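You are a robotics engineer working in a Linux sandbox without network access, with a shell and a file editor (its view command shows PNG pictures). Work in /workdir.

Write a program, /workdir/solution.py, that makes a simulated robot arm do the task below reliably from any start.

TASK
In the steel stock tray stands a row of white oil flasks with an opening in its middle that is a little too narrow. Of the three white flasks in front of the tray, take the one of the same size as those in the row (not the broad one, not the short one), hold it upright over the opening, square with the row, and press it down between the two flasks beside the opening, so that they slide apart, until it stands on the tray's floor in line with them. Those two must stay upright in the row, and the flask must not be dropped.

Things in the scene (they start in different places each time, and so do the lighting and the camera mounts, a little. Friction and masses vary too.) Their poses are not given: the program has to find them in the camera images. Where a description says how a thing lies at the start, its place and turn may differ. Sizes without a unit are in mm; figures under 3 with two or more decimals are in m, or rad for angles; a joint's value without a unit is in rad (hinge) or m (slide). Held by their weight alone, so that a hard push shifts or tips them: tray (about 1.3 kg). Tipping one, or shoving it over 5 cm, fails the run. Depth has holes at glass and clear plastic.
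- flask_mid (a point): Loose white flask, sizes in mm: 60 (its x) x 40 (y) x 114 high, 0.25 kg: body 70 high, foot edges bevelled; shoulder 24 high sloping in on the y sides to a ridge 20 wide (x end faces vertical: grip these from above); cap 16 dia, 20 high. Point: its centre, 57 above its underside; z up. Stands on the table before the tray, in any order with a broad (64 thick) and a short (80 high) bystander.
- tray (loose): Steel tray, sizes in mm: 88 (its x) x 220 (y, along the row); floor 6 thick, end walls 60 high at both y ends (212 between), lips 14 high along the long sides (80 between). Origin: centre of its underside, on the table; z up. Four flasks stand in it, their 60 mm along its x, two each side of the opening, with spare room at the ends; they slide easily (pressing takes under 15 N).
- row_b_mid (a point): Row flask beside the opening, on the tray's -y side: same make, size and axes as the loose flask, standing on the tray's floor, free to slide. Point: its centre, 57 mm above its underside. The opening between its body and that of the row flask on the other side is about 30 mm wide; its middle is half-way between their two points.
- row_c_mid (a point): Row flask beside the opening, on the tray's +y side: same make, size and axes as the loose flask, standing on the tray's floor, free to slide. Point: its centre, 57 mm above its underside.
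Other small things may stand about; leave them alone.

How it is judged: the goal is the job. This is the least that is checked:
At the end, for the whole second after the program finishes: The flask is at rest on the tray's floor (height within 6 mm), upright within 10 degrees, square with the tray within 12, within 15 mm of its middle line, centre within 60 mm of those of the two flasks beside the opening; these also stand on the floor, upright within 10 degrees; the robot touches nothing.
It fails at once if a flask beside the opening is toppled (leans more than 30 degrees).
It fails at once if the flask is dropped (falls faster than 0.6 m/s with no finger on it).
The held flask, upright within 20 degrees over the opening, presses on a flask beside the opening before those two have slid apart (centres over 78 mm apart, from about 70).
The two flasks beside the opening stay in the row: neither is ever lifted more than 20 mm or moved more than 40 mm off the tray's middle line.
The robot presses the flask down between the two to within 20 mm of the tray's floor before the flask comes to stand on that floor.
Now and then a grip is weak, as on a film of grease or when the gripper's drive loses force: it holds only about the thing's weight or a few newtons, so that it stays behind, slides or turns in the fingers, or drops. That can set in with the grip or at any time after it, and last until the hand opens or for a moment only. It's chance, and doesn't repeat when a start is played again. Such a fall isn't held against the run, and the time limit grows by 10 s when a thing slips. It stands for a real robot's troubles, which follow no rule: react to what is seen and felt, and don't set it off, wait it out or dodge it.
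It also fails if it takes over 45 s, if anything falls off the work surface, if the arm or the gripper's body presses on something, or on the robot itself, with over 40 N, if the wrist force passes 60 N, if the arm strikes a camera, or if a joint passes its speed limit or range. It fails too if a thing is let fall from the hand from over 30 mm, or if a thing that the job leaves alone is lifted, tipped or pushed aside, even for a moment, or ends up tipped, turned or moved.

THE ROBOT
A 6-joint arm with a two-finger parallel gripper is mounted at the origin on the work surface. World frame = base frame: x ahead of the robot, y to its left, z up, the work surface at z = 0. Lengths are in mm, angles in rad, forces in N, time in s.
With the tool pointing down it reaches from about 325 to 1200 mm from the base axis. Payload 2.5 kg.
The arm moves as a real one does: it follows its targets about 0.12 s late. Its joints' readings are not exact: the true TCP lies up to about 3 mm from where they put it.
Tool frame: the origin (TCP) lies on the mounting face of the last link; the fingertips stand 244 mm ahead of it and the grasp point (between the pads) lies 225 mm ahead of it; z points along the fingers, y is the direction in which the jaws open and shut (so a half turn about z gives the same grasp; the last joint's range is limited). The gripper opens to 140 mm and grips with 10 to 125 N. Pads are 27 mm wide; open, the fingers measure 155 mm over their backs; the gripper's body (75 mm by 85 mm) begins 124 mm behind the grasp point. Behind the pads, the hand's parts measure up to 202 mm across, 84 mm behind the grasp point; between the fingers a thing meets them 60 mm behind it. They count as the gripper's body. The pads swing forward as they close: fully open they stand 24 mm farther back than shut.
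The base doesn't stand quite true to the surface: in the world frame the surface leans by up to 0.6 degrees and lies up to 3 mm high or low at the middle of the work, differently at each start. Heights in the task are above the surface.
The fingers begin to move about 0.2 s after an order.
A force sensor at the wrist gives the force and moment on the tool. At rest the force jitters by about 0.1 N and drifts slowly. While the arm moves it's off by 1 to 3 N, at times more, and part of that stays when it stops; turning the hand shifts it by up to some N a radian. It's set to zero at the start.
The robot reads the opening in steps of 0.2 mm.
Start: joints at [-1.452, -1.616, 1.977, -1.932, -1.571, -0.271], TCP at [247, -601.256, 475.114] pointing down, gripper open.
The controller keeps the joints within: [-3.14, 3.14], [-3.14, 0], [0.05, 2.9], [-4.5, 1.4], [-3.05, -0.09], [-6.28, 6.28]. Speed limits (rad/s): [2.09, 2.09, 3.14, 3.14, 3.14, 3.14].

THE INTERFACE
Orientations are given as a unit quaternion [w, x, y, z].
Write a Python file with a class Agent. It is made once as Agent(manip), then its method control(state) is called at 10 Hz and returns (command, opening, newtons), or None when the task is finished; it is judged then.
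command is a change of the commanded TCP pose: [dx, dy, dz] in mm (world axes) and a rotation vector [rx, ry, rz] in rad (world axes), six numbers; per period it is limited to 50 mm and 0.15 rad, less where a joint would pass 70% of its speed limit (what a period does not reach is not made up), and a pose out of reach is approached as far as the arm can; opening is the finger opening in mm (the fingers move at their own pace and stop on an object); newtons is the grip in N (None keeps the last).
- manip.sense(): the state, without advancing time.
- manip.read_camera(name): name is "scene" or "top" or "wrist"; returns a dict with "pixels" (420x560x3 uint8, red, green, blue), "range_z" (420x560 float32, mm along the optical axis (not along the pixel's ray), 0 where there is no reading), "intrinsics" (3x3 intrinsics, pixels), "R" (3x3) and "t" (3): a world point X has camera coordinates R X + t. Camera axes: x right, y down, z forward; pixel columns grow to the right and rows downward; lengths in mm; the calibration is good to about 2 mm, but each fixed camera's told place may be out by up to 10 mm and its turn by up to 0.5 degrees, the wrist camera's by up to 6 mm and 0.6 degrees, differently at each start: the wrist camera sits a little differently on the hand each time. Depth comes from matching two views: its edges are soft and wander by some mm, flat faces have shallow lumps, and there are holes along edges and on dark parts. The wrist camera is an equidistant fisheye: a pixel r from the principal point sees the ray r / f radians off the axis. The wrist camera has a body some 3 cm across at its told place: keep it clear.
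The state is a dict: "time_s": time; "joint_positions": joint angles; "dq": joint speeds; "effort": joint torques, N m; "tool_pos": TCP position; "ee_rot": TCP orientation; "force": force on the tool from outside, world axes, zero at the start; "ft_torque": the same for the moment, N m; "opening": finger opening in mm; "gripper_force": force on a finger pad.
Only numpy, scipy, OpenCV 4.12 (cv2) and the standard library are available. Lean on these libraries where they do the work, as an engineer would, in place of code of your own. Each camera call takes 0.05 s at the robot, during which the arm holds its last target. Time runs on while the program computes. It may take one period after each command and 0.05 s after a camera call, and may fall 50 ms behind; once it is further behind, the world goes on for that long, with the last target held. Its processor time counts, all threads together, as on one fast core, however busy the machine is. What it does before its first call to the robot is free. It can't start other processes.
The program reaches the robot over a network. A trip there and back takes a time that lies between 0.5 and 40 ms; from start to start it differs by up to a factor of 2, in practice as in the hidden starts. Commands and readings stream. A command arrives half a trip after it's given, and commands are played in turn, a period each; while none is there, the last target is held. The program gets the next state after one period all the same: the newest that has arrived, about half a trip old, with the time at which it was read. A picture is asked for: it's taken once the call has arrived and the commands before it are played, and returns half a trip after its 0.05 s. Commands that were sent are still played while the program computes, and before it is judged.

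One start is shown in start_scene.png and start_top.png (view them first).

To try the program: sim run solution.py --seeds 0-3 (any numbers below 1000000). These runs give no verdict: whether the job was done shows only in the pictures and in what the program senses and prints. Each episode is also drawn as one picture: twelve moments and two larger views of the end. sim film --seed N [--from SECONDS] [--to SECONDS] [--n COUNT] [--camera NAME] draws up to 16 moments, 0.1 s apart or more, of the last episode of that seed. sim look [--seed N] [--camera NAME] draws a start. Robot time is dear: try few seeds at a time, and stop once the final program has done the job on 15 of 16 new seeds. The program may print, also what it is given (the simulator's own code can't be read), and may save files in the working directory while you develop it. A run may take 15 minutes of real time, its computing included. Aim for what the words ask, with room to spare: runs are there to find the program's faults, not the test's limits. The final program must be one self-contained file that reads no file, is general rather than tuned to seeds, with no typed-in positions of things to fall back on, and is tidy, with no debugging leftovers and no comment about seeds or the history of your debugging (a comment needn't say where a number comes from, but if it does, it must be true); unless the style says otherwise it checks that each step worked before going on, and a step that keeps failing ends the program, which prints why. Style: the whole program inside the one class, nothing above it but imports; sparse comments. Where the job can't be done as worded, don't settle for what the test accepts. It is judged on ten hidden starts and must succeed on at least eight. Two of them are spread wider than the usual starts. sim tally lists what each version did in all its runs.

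```bash
cd /workdir; ls -la; sim --help; nproc; python3 -V
```

View /workdir/start_scene.png

View /workdir/start_top.png

```text
total 688
drwxr-xr-x  3 agent agent   4096 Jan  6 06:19 .
drwxr-xr-x 23 root  root    4096 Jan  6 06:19 ..
drwxr-xr-x  2 agent agent   4096 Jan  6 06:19 pics
-rw-r--r--  1 agent agent 397998 Jan  1  1970 start_scene.png
-rw-r--r--  1 agent agent 289745 Jan  1  1970 start_top.png
usage: sim [-h] {run,look,film,tally} ...

positional arguments:
  {run,look,film,tally}

options:
  -h, --help            show this help message and exit
4
Python 3.13.15
```

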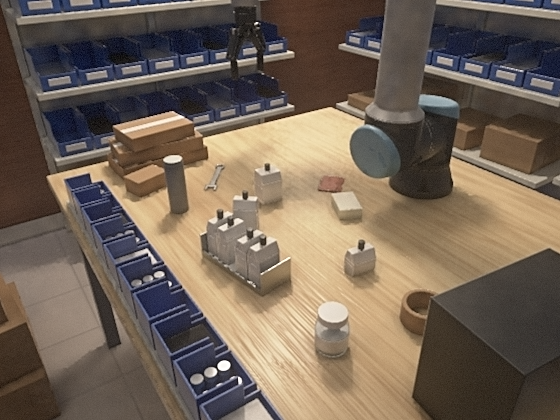

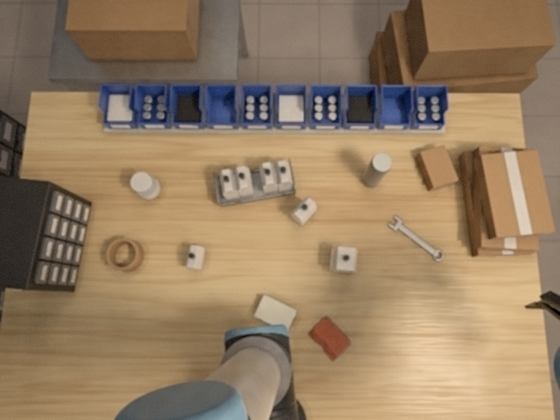

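```bash
cd /workdir; for c in run look film tally; do sim $c --help; done; ls pics; python3 -c "import matplotlib; print('mpl')"; python3 -c "import PIL; print('pil')"; for s in 1 2 3 4; do sim look --seed $s --camera top; done; sim look --seed 1 --camera wrist
```

```text
usage: sim run [-h] [--seeds SEEDS] [--film] program

positional arguments:
  program

options:
  -h, --help     show this help message and exit
  --seeds SEEDS
  --film
usage: sim look [-h] [--seed SEED] [--camera CAMERA]

options:
  -h, --help       show this help message and exit
  --seed SEED
  --camera CAMERA
usage: sim film [-h] [--seed SEED] [--from START] [--to STOP] [--n N]
                [--camera CAMERA]

options:
  -h, --help       show this help message and exit
  --seed SEED
  --from START
  --to STOP
  --n N
  --camera CAMERA
usage: sim tally [-h] [program]

positional arguments:
  program

options:
  -h, --help  show this help message and exit
pil
picture: /workdir/pics/look_1.png
picture: /workdir/pics/look_2.png
picture: /workdir/pics/look_3.png
picture: /workdir/pics/look_4.png
picture: /workdir/pics/look_5.png
Traceback (most recent call last):
  File "<string>", line 1, in <module>
    import matplotlib; print('mpl')
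    ^^^^^^^^^^^^^^^^^
ModuleNotFoundError: No module named 'matplotlib'
```

```bash
cd /workdir; python3 -c "
import cv2,numpy as np
im=[cv2.imread(f'pics/look_{i}.png') for i in range(1,6)]
print([i.shape for i in im])
im=[cv2.resize(i,(560,420)) for i in im]+[np.zeros((420,560,3),np.uint8)]
cv2.imwrite('m.png',np.vstack([np.hstack(im[:3]),np.hstack(im[3:])]))"
```

View /workdir/m.png

```text
[(420, 560, 3), (420, 560, 3), (420, 560, 3), (420, 560, 3), (420, 560, 3)]
```

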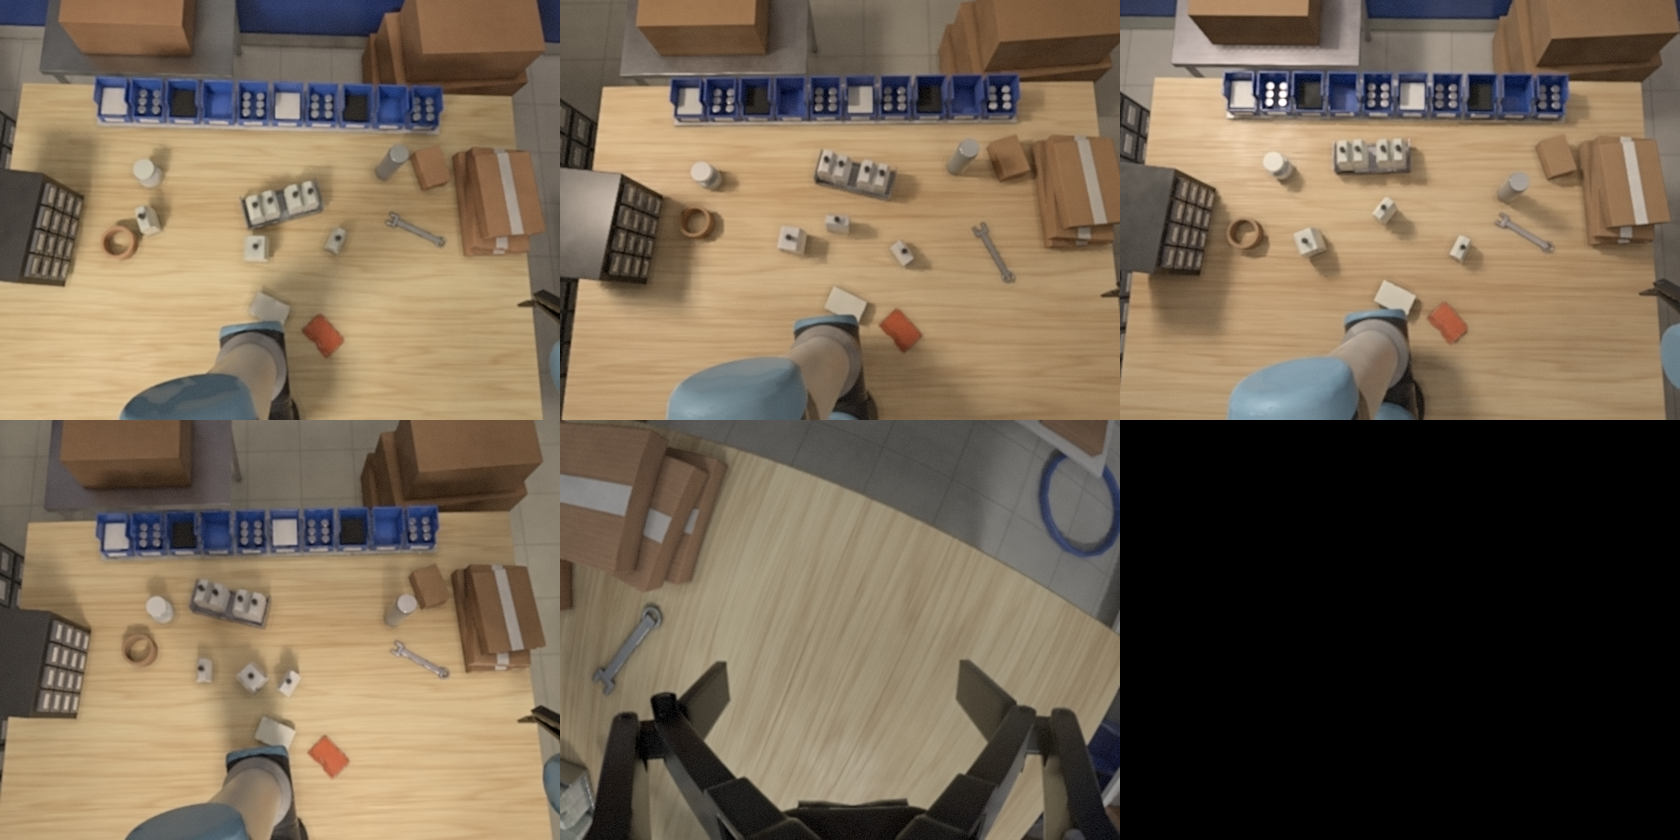

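```bash
cd /workdir; mkdir -p d; cat > probe.py <<'E'
import numpy as np, pickle, time
from scipy.spatial.transform import Rotation as Rot
class Agent:
    def __init__(s, m):
        s.m=m; s.g=s.run(); s.log=[]
    def control(s, st):
        s.st=st
        return next(s.g,None)
    def R(s): return Rot.from_quat(np.roll(s.st['ee_rot'],-1))
    def snap(s,n):
        d=s.m.read_camera(n); d['st']=s.st; d['name']=n; s.log.append(d)
        if n=='wrist':
            C=-d['R'].T@d['t']; Rt=s.R().as_matrix()
            print('cam in tool',Rt.T@(C-s.st['tool_pos']),Rt.T@d['R'].T)
        print(n,-d['R'].T@d['t'],d['intrinsics'].ravel())
    def go(s,p,R,n):
        dp=np.array(p)-s.p; dr=(R*s.r.inv()).as_rotvec()
        u=np.linspace(0,1,n+1); u=u*u*(3-2*u)
        for k in np.diff(u): yield np.r_[dp*k,dr*k],140,None
        s.p=np.array(p,float); s.r=R
        for k in range(5): yield np.zeros(6),140,None
        print(s.st['time_s'],s.st['tool_pos'],s.st['joint_positions'],s.st['force'])
    def run(s):
        print(s.st, s.R().as_matrix())
        s.p=np.array(s.st['tool_pos']); s.r=s.R(); r0=s.r
        for n in ('top','scene','wrist'): s.snap(n)
        r=Rot.from_rotvec([0,0,0])*r0
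        yield from s.go([550,0,520],r,30); s.snap('wrist')
        yield from s.go([600,0,420],r,12); s.snap('wrist')
        yield from s.go([600,0,420],Rot.from_rotvec([0,0,1.57])*r0,18); s.snap('wrist')
        pickle.dump(s.log,open('d/p%d.pkl'%int(abs(s.log[0]['t'][0])*1000),'wb'))
E
sim run probe.py --seeds 1-2; ls d
```

```text
seed 1: ran (9.15 s)
  peaks (forces smoothed over 0.04 s; joint_speed as a share of its limit): {'wrist_N': 0.72, 'joint_speed': 0.41}
  printed:
    {'time_s': 0.0, 'joint_positions': array([-1.45199927, -1.61629779,  1.97740067, -1.93190301, -1.5707986 ,
           -0.27099789]), 'dq': array([-0.00042914,  0.00056682, -0.00199345, -0.00092256,  0.00435573,
            0.00250592]), 'effort': array([ 3.49871187e-01, -4.03369959e+01, -4.46313128e+01, -4.28233198e+00,
            4.14379906e-02,  2.00514702e-02]), 'tool_pos': array([ 247.00020935, -601.25636299,  475.11215302]), 'ee_rot': array([ 2.18343839e-06,  8.30662010e-01, -5.56776997e-01,  3.76882880e-07]), 'force': array([0., 0., 0.]), 'ft_torque': array([0.01030295, 0.00686824, 0.00388226]), 'gripper_force': 0.0, 'opening': 140.068} [[ 3.79998751e-01 -9.24986999e-01 -1.80525196e-06]
     [-9.24986999e-01 -3.79998751e-01 -4.04707809e-06]
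     [ 3.05750113e-06  3.20771922e-06 -1.00000000e+00]]
    top [ 314.86529549  -17.80089253 1183.95939426] [420.66775288   0.         287.02219486   0.         420.66775288
     218.00395413   0.           0.           1.        ]
    scene [1047.82477312  841.72254537  684.79474143] [473.61649827   0.         276.89945798   0.         473.61649827
     210.89208299   0.           0.           1.        ]
    cam in tool [75.18530871 -8.80505006 20.17333074] [[-1.21519844e-03 -9.74371850e-01 -2.24940037e-01]
     [ 9.99998815e-01 -1.39660186e-03  6.47339321e-04]
     [-9.44900885e-04 -2.24938984e-01  9.74372393e-01]]
    wrist [ 283.71505318 -667.45596972  454.93902391] [358.64158043   0.         275.76688604   0.         358.64158043
     209.73189331   0.           0.           1.        ]
    3.6667 [5.49997102e+02 3.04874501e-03 5.19995406e+02] [-0.32188918 -1.82179902  2.06639837 -1.8153804  -1.57079995  0.85910161] [-0.03690021  0.11441419 -0.02119554]
    cam in tool [75.18842857 -8.80687354 20.16882581] [[-1.22036375e-03 -9.74373909e-01 -2.24931091e-01]
     [ 9.99998818e-01 -1.39947584e-03  6.36863675e-04]
     [-9.35328977e-04 -2.24930048e-01  9.74374465e-01]]
    wrist [586.71524042 -66.19825213 499.82591373] [358.64158043   0.         275.76688604   0.         358.64158043
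     209.73189331   0.           0.           1.        ]
    5.425 [5.99997729e+02 2.56899713e-03 4.19993379e+02] [-0.29422297 -1.66351223  2.12617448 -2.03344056 -1.57079995  0.88677347] [0.05300266 0.15404596 0.07769258]
    cam in tool [75.18893761 -8.80635333 20.16767108] [[-1.21957647e-03 -9.74373696e-01 -2.24932020e-01]
     [ 9.99998818e-01 -1.39883948e-03  6.37603181e-04]
     [-9.35907558e-04 -2.24930976e-01  9.74374251e-01]]
    wrist [636.71515167 -66.19960071 399.82491941] [358.64158043   0.         275.76688604   0.         358.64158043
     209.73189331   0.           0.           1.        ]
    7.7833 [ 5.99999807e+02 -4.15064830e-04  4.19999824e+02] [-0.29422634 -1.66351591  2.12617009 -2.03345357 -1.57080267 -0.68321355] [0.02031483 0.84167173 0.06316107]
    cam in tool [75.18615055 -8.80668432 20.17297806] [[-1.21427177e-03 -9.74372949e-01 -2.24935282e-01]
     [ 9.99998820e-01 -1.39487740e-03  6.44009542e-04]
     [-9.41262617e-04 -2.24934234e-01  9.74373493e-01]]
    wrist [666.22914736  36.66267227 399.82666272] [358.64158043   0.         275.76688604   0.         358.64158043
     209.73189331   0.           0.           1.        ]
seed 2: ran (9.12 s)
  peaks (forces smoothed over 0.04 s; joint_speed as a share of its limit): {'wrist_N': 0.72, 'joint_speed': 0.41}
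  printed:
    {'time_s': 0.0, 'joint_positions': array([-1.45199335, -1.61629762,  1.97740353, -1.93189914, -1.57080314,
           -0.27099409]), 'dq': array([-0.0012125 , -0.00146304,  0.00176509,  0.00122539,  0.00113438,
           -0.00208958]), 'effort': array([-3.03646157e-01, -3.98583166e+01, -4.47540202e+01, -4.30081361e+00,
           -5.83179383e-03, -1.54848858e-02]), 'tool_pos': array([ 247.00308827, -601.25365917,  475.10970807]), 'ee_rot': array([ 1.04231458e-06,  8.30662602e-01, -5.56776114e-01, -3.59452792e-06]), 'force': array([0., 0., 0.]), 'ft_torque': array([-0.00015816,  0.00149679,  0.00112872]), 'gripper_force': 0.0, 'opening': 140.068} [[ 3.80000717e-01 -9.24986192e-01 -7.13235155e-06]
     [-9.24986192e-01 -3.80000717e-01  2.27107109e-06]
     [-4.81100810e-06  5.73431806e-06 -1.00000000e+00]]
    top [ 304.30136307  -57.25939083 1186.88143898] [420.66775288   0.         287.02219486   0.         420.66775288
     218.00395413   0.           0.           1.        ]
    scene [1026.28074392  844.12534645  690.03059149] [473.61649827   0.         276.89945798   0.         473.61649827
     210.89208299   0.           0.           1.        ]
    cam in tool [75.18349127 -8.80216274 20.16751073] [[-1.21714610e-03 -9.74373635e-01 -2.24932295e-01]
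     [ 9.99998815e-01 -1.39793603e-03  6.44493324e-04]
     [-9.42418264e-04 -2.24931244e-01  9.74374182e-01]]
    wrist [ 283.71460398 -667.4524765   454.94178516] [358.64158043   0.         275.76688604   0.         358.64158043
     209.73189331   0.           0.           1.        ]
    3.6583 [ 5.49997803e+02 -1.27301811e-05  5.20000999e+02] [-0.32189559 -1.82180227  2.06639296 -1.81538249 -1.57079429  0.85909994] [ 0.10925745 -0.14681879  0.02436195]
    cam in tool [75.18329566 -8.80469285 20.16944299] [[-1.21580011e-03 -9.74373306e-01 -2.24933727e-01]
     [ 9.99998813e-01 -1.39764850e-03  6.49225567e-04]
     [-9.46966348e-04 -2.24932671e-01  9.74373849e-01]]
    wrist [586.71190171 -66.19752881 499.83119931] [358.64158043   0.         275.76688604   0.         358.64158043
     209.73189331   0.           0.           1.        ]
    5.4083 [ 5.99997160e+02 -1.81885006e-03  4.20003242e+02] [-0.29423057 -1.6635228   2.12616723 -2.03343404 -1.57079996  0.88676825] [0.00794422 0.04039956 0.05255353]
    cam in tool [75.18289329 -8.80575372 20.17287192] [[-1.21717824e-03 -9.74372166e-01 -2.24938658e-01]
     [ 9.99998813e-01 -1.39838678e-03  6.46275609e-04]
     [-9.44264212e-04 -2.24937605e-01  9.74372712e-01]]
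    wrist [636.71179236 -66.19877897 399.8301972 ] [358.64158043   0.         275.76688604   0.         358.64158043
     209.73189331   0.           0.           1.        ]
    7.7667 [5.99994668e+02 1.18627605e-03 4.20000059e+02] [-0.29422653 -1.66352509  2.12617699 -2.03344791 -1.57080135 -0.68322483] [-0.14419737  0.33644088 -0.01413344]
    cam in tool [75.18323135 -8.80182845 20.16797593] [[-1.22544921e-03 -9.74373314e-01 -2.24933642e-01]
     [ 9.99998803e-01 -1.40647714e-03  6.44572517e-04]
     [-9.44418283e-04 -2.24932583e-01  9.74373871e-01]]
    wrist [666.22268478  36.65945299 399.83179321] [358.64158043   0.         275.76688604   0.         358.64158043
     209.73189331   0.           0.           1.        ]
seed 1 drawn, picture: /workdir/pics/film_2_1.png
seed 2 drawn, picture: /workdir/pics/film_2_2.png
2 run
p11783.pkl
p51890.pkl
```

```bash
cd /workdir; cat > v.py <<'E'
import pickle,sys,cv2,numpy as np
def cloud(d):
    K=d['intrinsics'];v,u=np.mgrid[:420,:560]
    x=(u-K[0,2])/K[0,0];y=(v-K[1,2])/K[1,1]
    if d['name']=='wrist':
        r=np.hypot(x,y)+1e-9;s=np.tan(r)/r;x=x*s;y=y*s
    z=d['range_z'];P=np.stack([x*z,y*z,z],-1)
    return (P-d['t'])@d['R']
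def viz(d):
    h=cloud(d)[...,2]
    c=cv2.applyColorMap(np.clip((h+10)*255/150,0,255).astype(np.uint8),cv2.COLORMAP_TURBO);c[d['range_z']==0]=0
    return np.vstack([d['pixels'][...,::-1],c])
if __name__=='__main__':
    L=pickle.load(open(sys.argv[1],'rb'))
    cv2.imwrite('m.png',np.hstack([viz(L[int(i)]) for i in sys.argv[2:]]))
E
python3 v.py d/p11783.pkl 0 3 4 5
```

View /workdir/m.png

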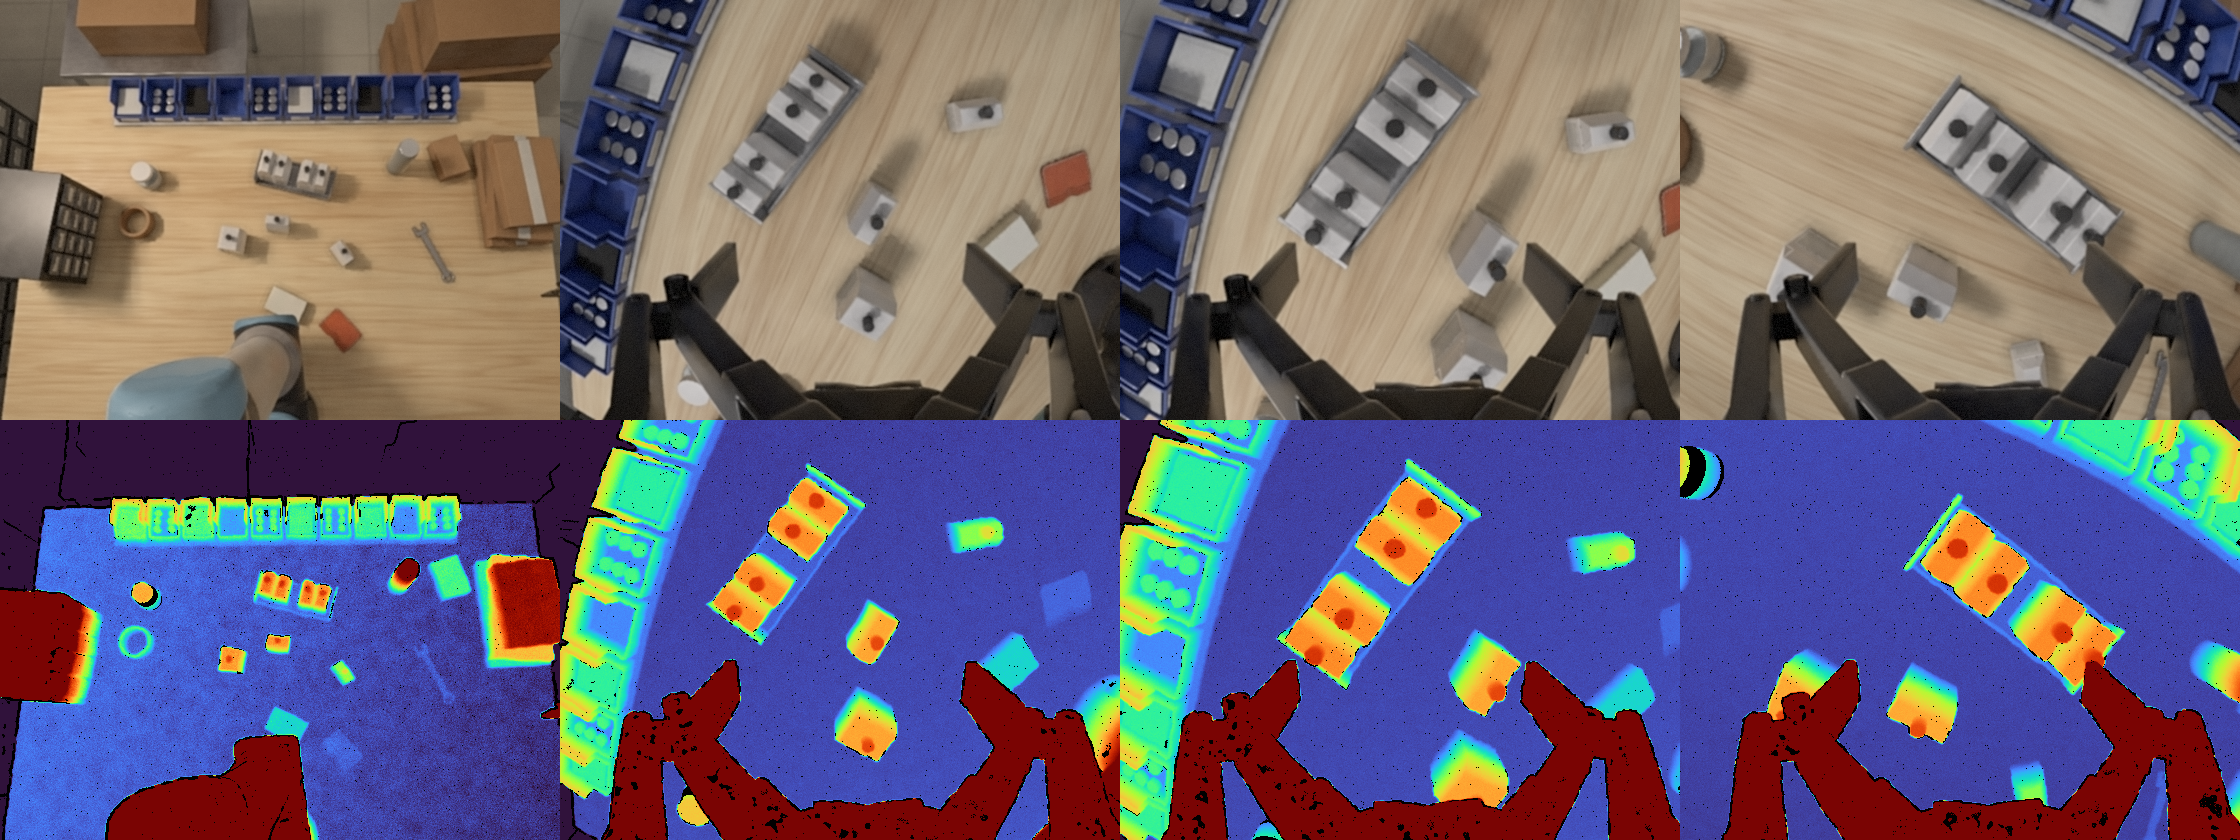

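```bash
cd /workdir; cat > o.py <<'E'
from v import *
import glob
rows=[]
for f in sorted(glob.glob('d/p*.pkl')):
  L=pickle.load(open(f,'rb'));row=[]
  for i in (0,3,4,5):
    d=L[i];P=cloud(d)[d['range_z']>0]
    P=P[(P[:,0]>400)&(P[:,0]<800)&(abs(P[:,1])<250)&(P[:,2]<150)]
    T=P[abs(P[:,2])<15]
    for k in range(4):
        A=np.c_[T[:,:2]-[600,0],np.ones(len(T))];c=np.linalg.lstsq(A,T[:,2],rcond=None)[0];r=T[:,2]-A@c;T=T[abs(r)<2.5*r.std()]
    print(f,i,c,r.std())
    P=P[np.argsort(P[:,2])]
    im=np.zeros((560,700,3),np.uint8)
    col=cv2.applyColorMap(np.clip((P[:,2]+10)*255/150,0,255).astype(np.uint8),cv2.COLORMAP_TURBO)[:,0]
    for p,cc in zip(P,col): cv2.circle(im,(int((250-p[1])*1.4),int((800-p[0])*1.4)),1,cc.tolist(),-1)
    row.append(im)
  rows.append(np.hstack(row))
cv2.imwrite('m.png',np.vstack(rows))
E
python3 o.py
```

View /workdir/m.png

```text
d/p11783.pkl 0 [2.59428154e-03 8.89938548e-03 3.88910386e+00] 2.3993577011325327
d/p11783.pkl 3 [-0.00398773  0.00384396  0.46749879] 0.8819201279952464
d/p11783.pkl 4 [-0.00380213  0.0038972   0.66643218] 0.7766476597569466
d/p11783.pkl 5 [0.003258   0.00136238 0.70728597] 0.767829677067402
d/p51890.pkl 0 [-0.01025386  0.00630213 -4.47591364] 2.460494033731683
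d/p51890.pkl 3 [-0.0089267   0.00161274  0.67093583] 0.8829868720164538
d/p51890.pkl 4 [-0.00879812  0.00154177  0.89732266] 0.7684970291038169
d/p51890.pkl 5 [-0.01200566 -0.00087635  0.83020836] 0.7779293058331864
```

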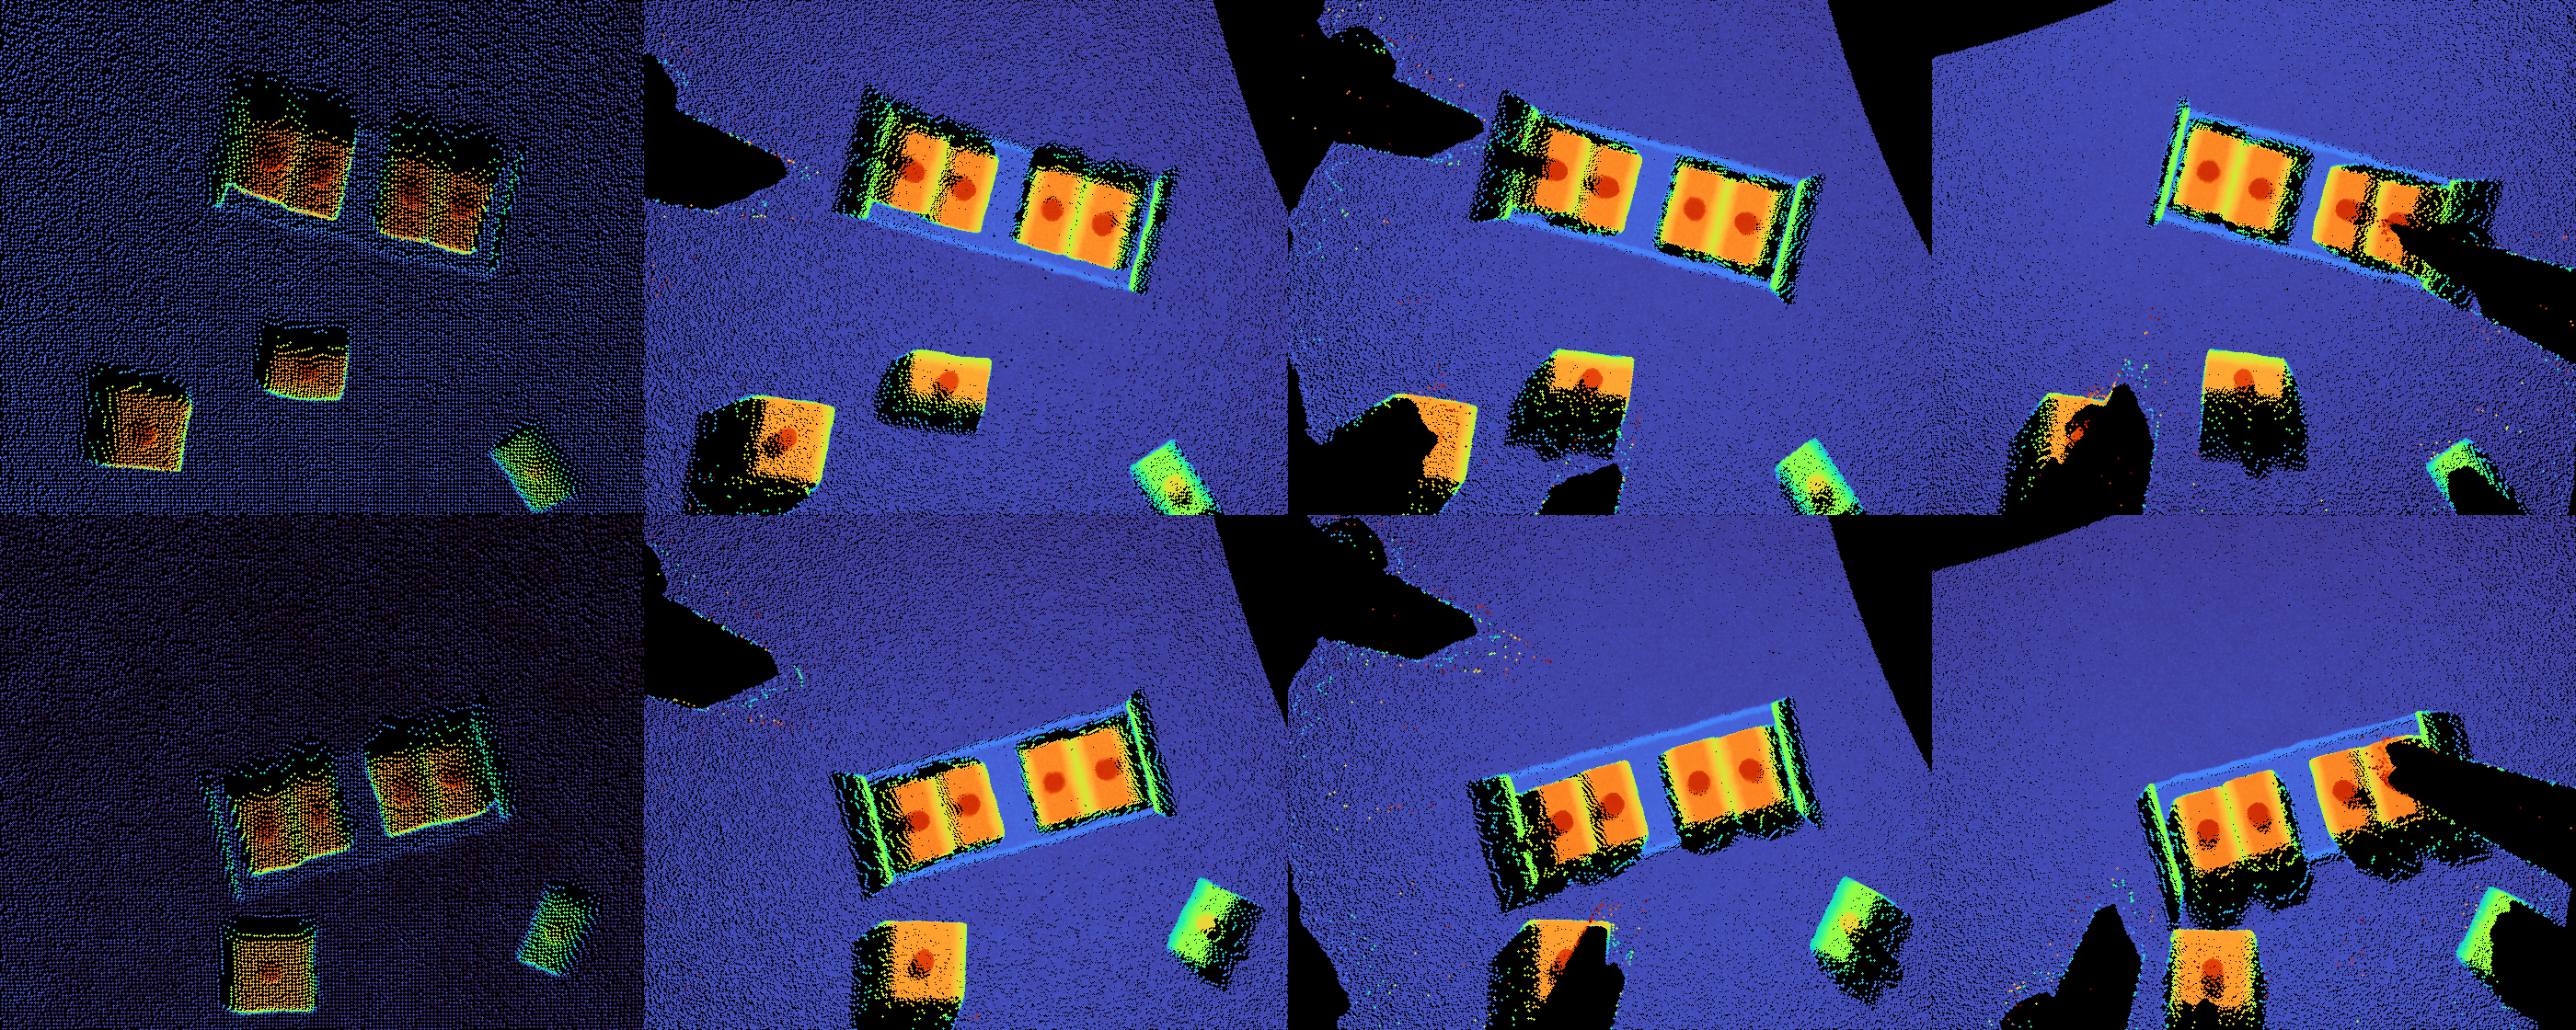

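```bash
cd /workdir; cat > f.py <<'E'
from v import *
import glob
from scipy.spatial.transform import Rotation as Rot
rows=[]
for f in sorted(glob.glob('d/p*.pkl')):
  L=pickle.load(open(f,'rb'));row=[]
  for i in (2,3,4,5):
    d=L[i];st=d['st'];R=Rot.from_quat(np.roll(st['ee_rot'],-1)).as_matrix()
    T=(cloud(d)-st['tool_pos'])@R; ok=(d['range_z']>0)&(T[...,2]<260)
    P=T[ok]
    o=[]
    for sg in (-1,1):
        Q=P[(P[:,1]*sg>55)&(P[:,1]*sg<90)&(P[:,2]>175)&(P[:,2]<210)&(abs(P[:,0])<30)]
        o+=[np.percentile(Q[:,0],[3,50,97]).round(1),np.median(Q[:,1]).round(1)]
    print(f,i,*o)
  for a,b in((1,2),(0,2),(1,0)):
    im=np.zeros((600,600,3),np.uint8)
    for p in P[::1]: cv2.circle(im,(int(300+p[a]*2.5),int(p[b]*2.2 if b==2 else 300+p[b]*2.5)),0,(255,255,255) if p[2]>160 else (0,150,255),-1)
    row.append(im)
  row.append(cv2.resize(L[0]['pixels'][110:310,170:370,::-1],(600,600),interpolation=cv2.INTER_NEAREST))
  rows.append(np.hstack(row))
cv2.imwrite('m.png',np.vstack(rows))
E
python3 f.py
```

View /workdir/m.png

```text
d/p11783.pkl 2 [-15.1   0.7   9.7] -69.3 [-16.7  -1.1   9. ] 70.9
d/p11783.pkl 3 [-15.7   0.9   9.9] -69.3 [-16.5  -0.9   9.1] 70.8
d/p11783.pkl 4 [-15.1   0.8   9.7] -69.3 [-16.8  -0.8   9.1] 71.0
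d/p11783.pkl 5 [-15.4   0.6   9.8] -69.3 [-16.   -0.8   9. ] 70.8
d/p51890.pkl 2 [-13.8   2.   10.9] -74.3 [-14.    1.7  11.6] 65.9
d/p51890.pkl 3 [-14.    1.7  10.8] -74.3 [-14.    2.   11.8] 65.8
d/p51890.pkl 4 [-14.1   1.9  10.8] -74.3 [-14.4   1.7  11.6] 65.9
d/p51890.pkl 5 [-13.8   1.6  10.9] -74.3 [-14.1   1.6  11.6] 65.9
```

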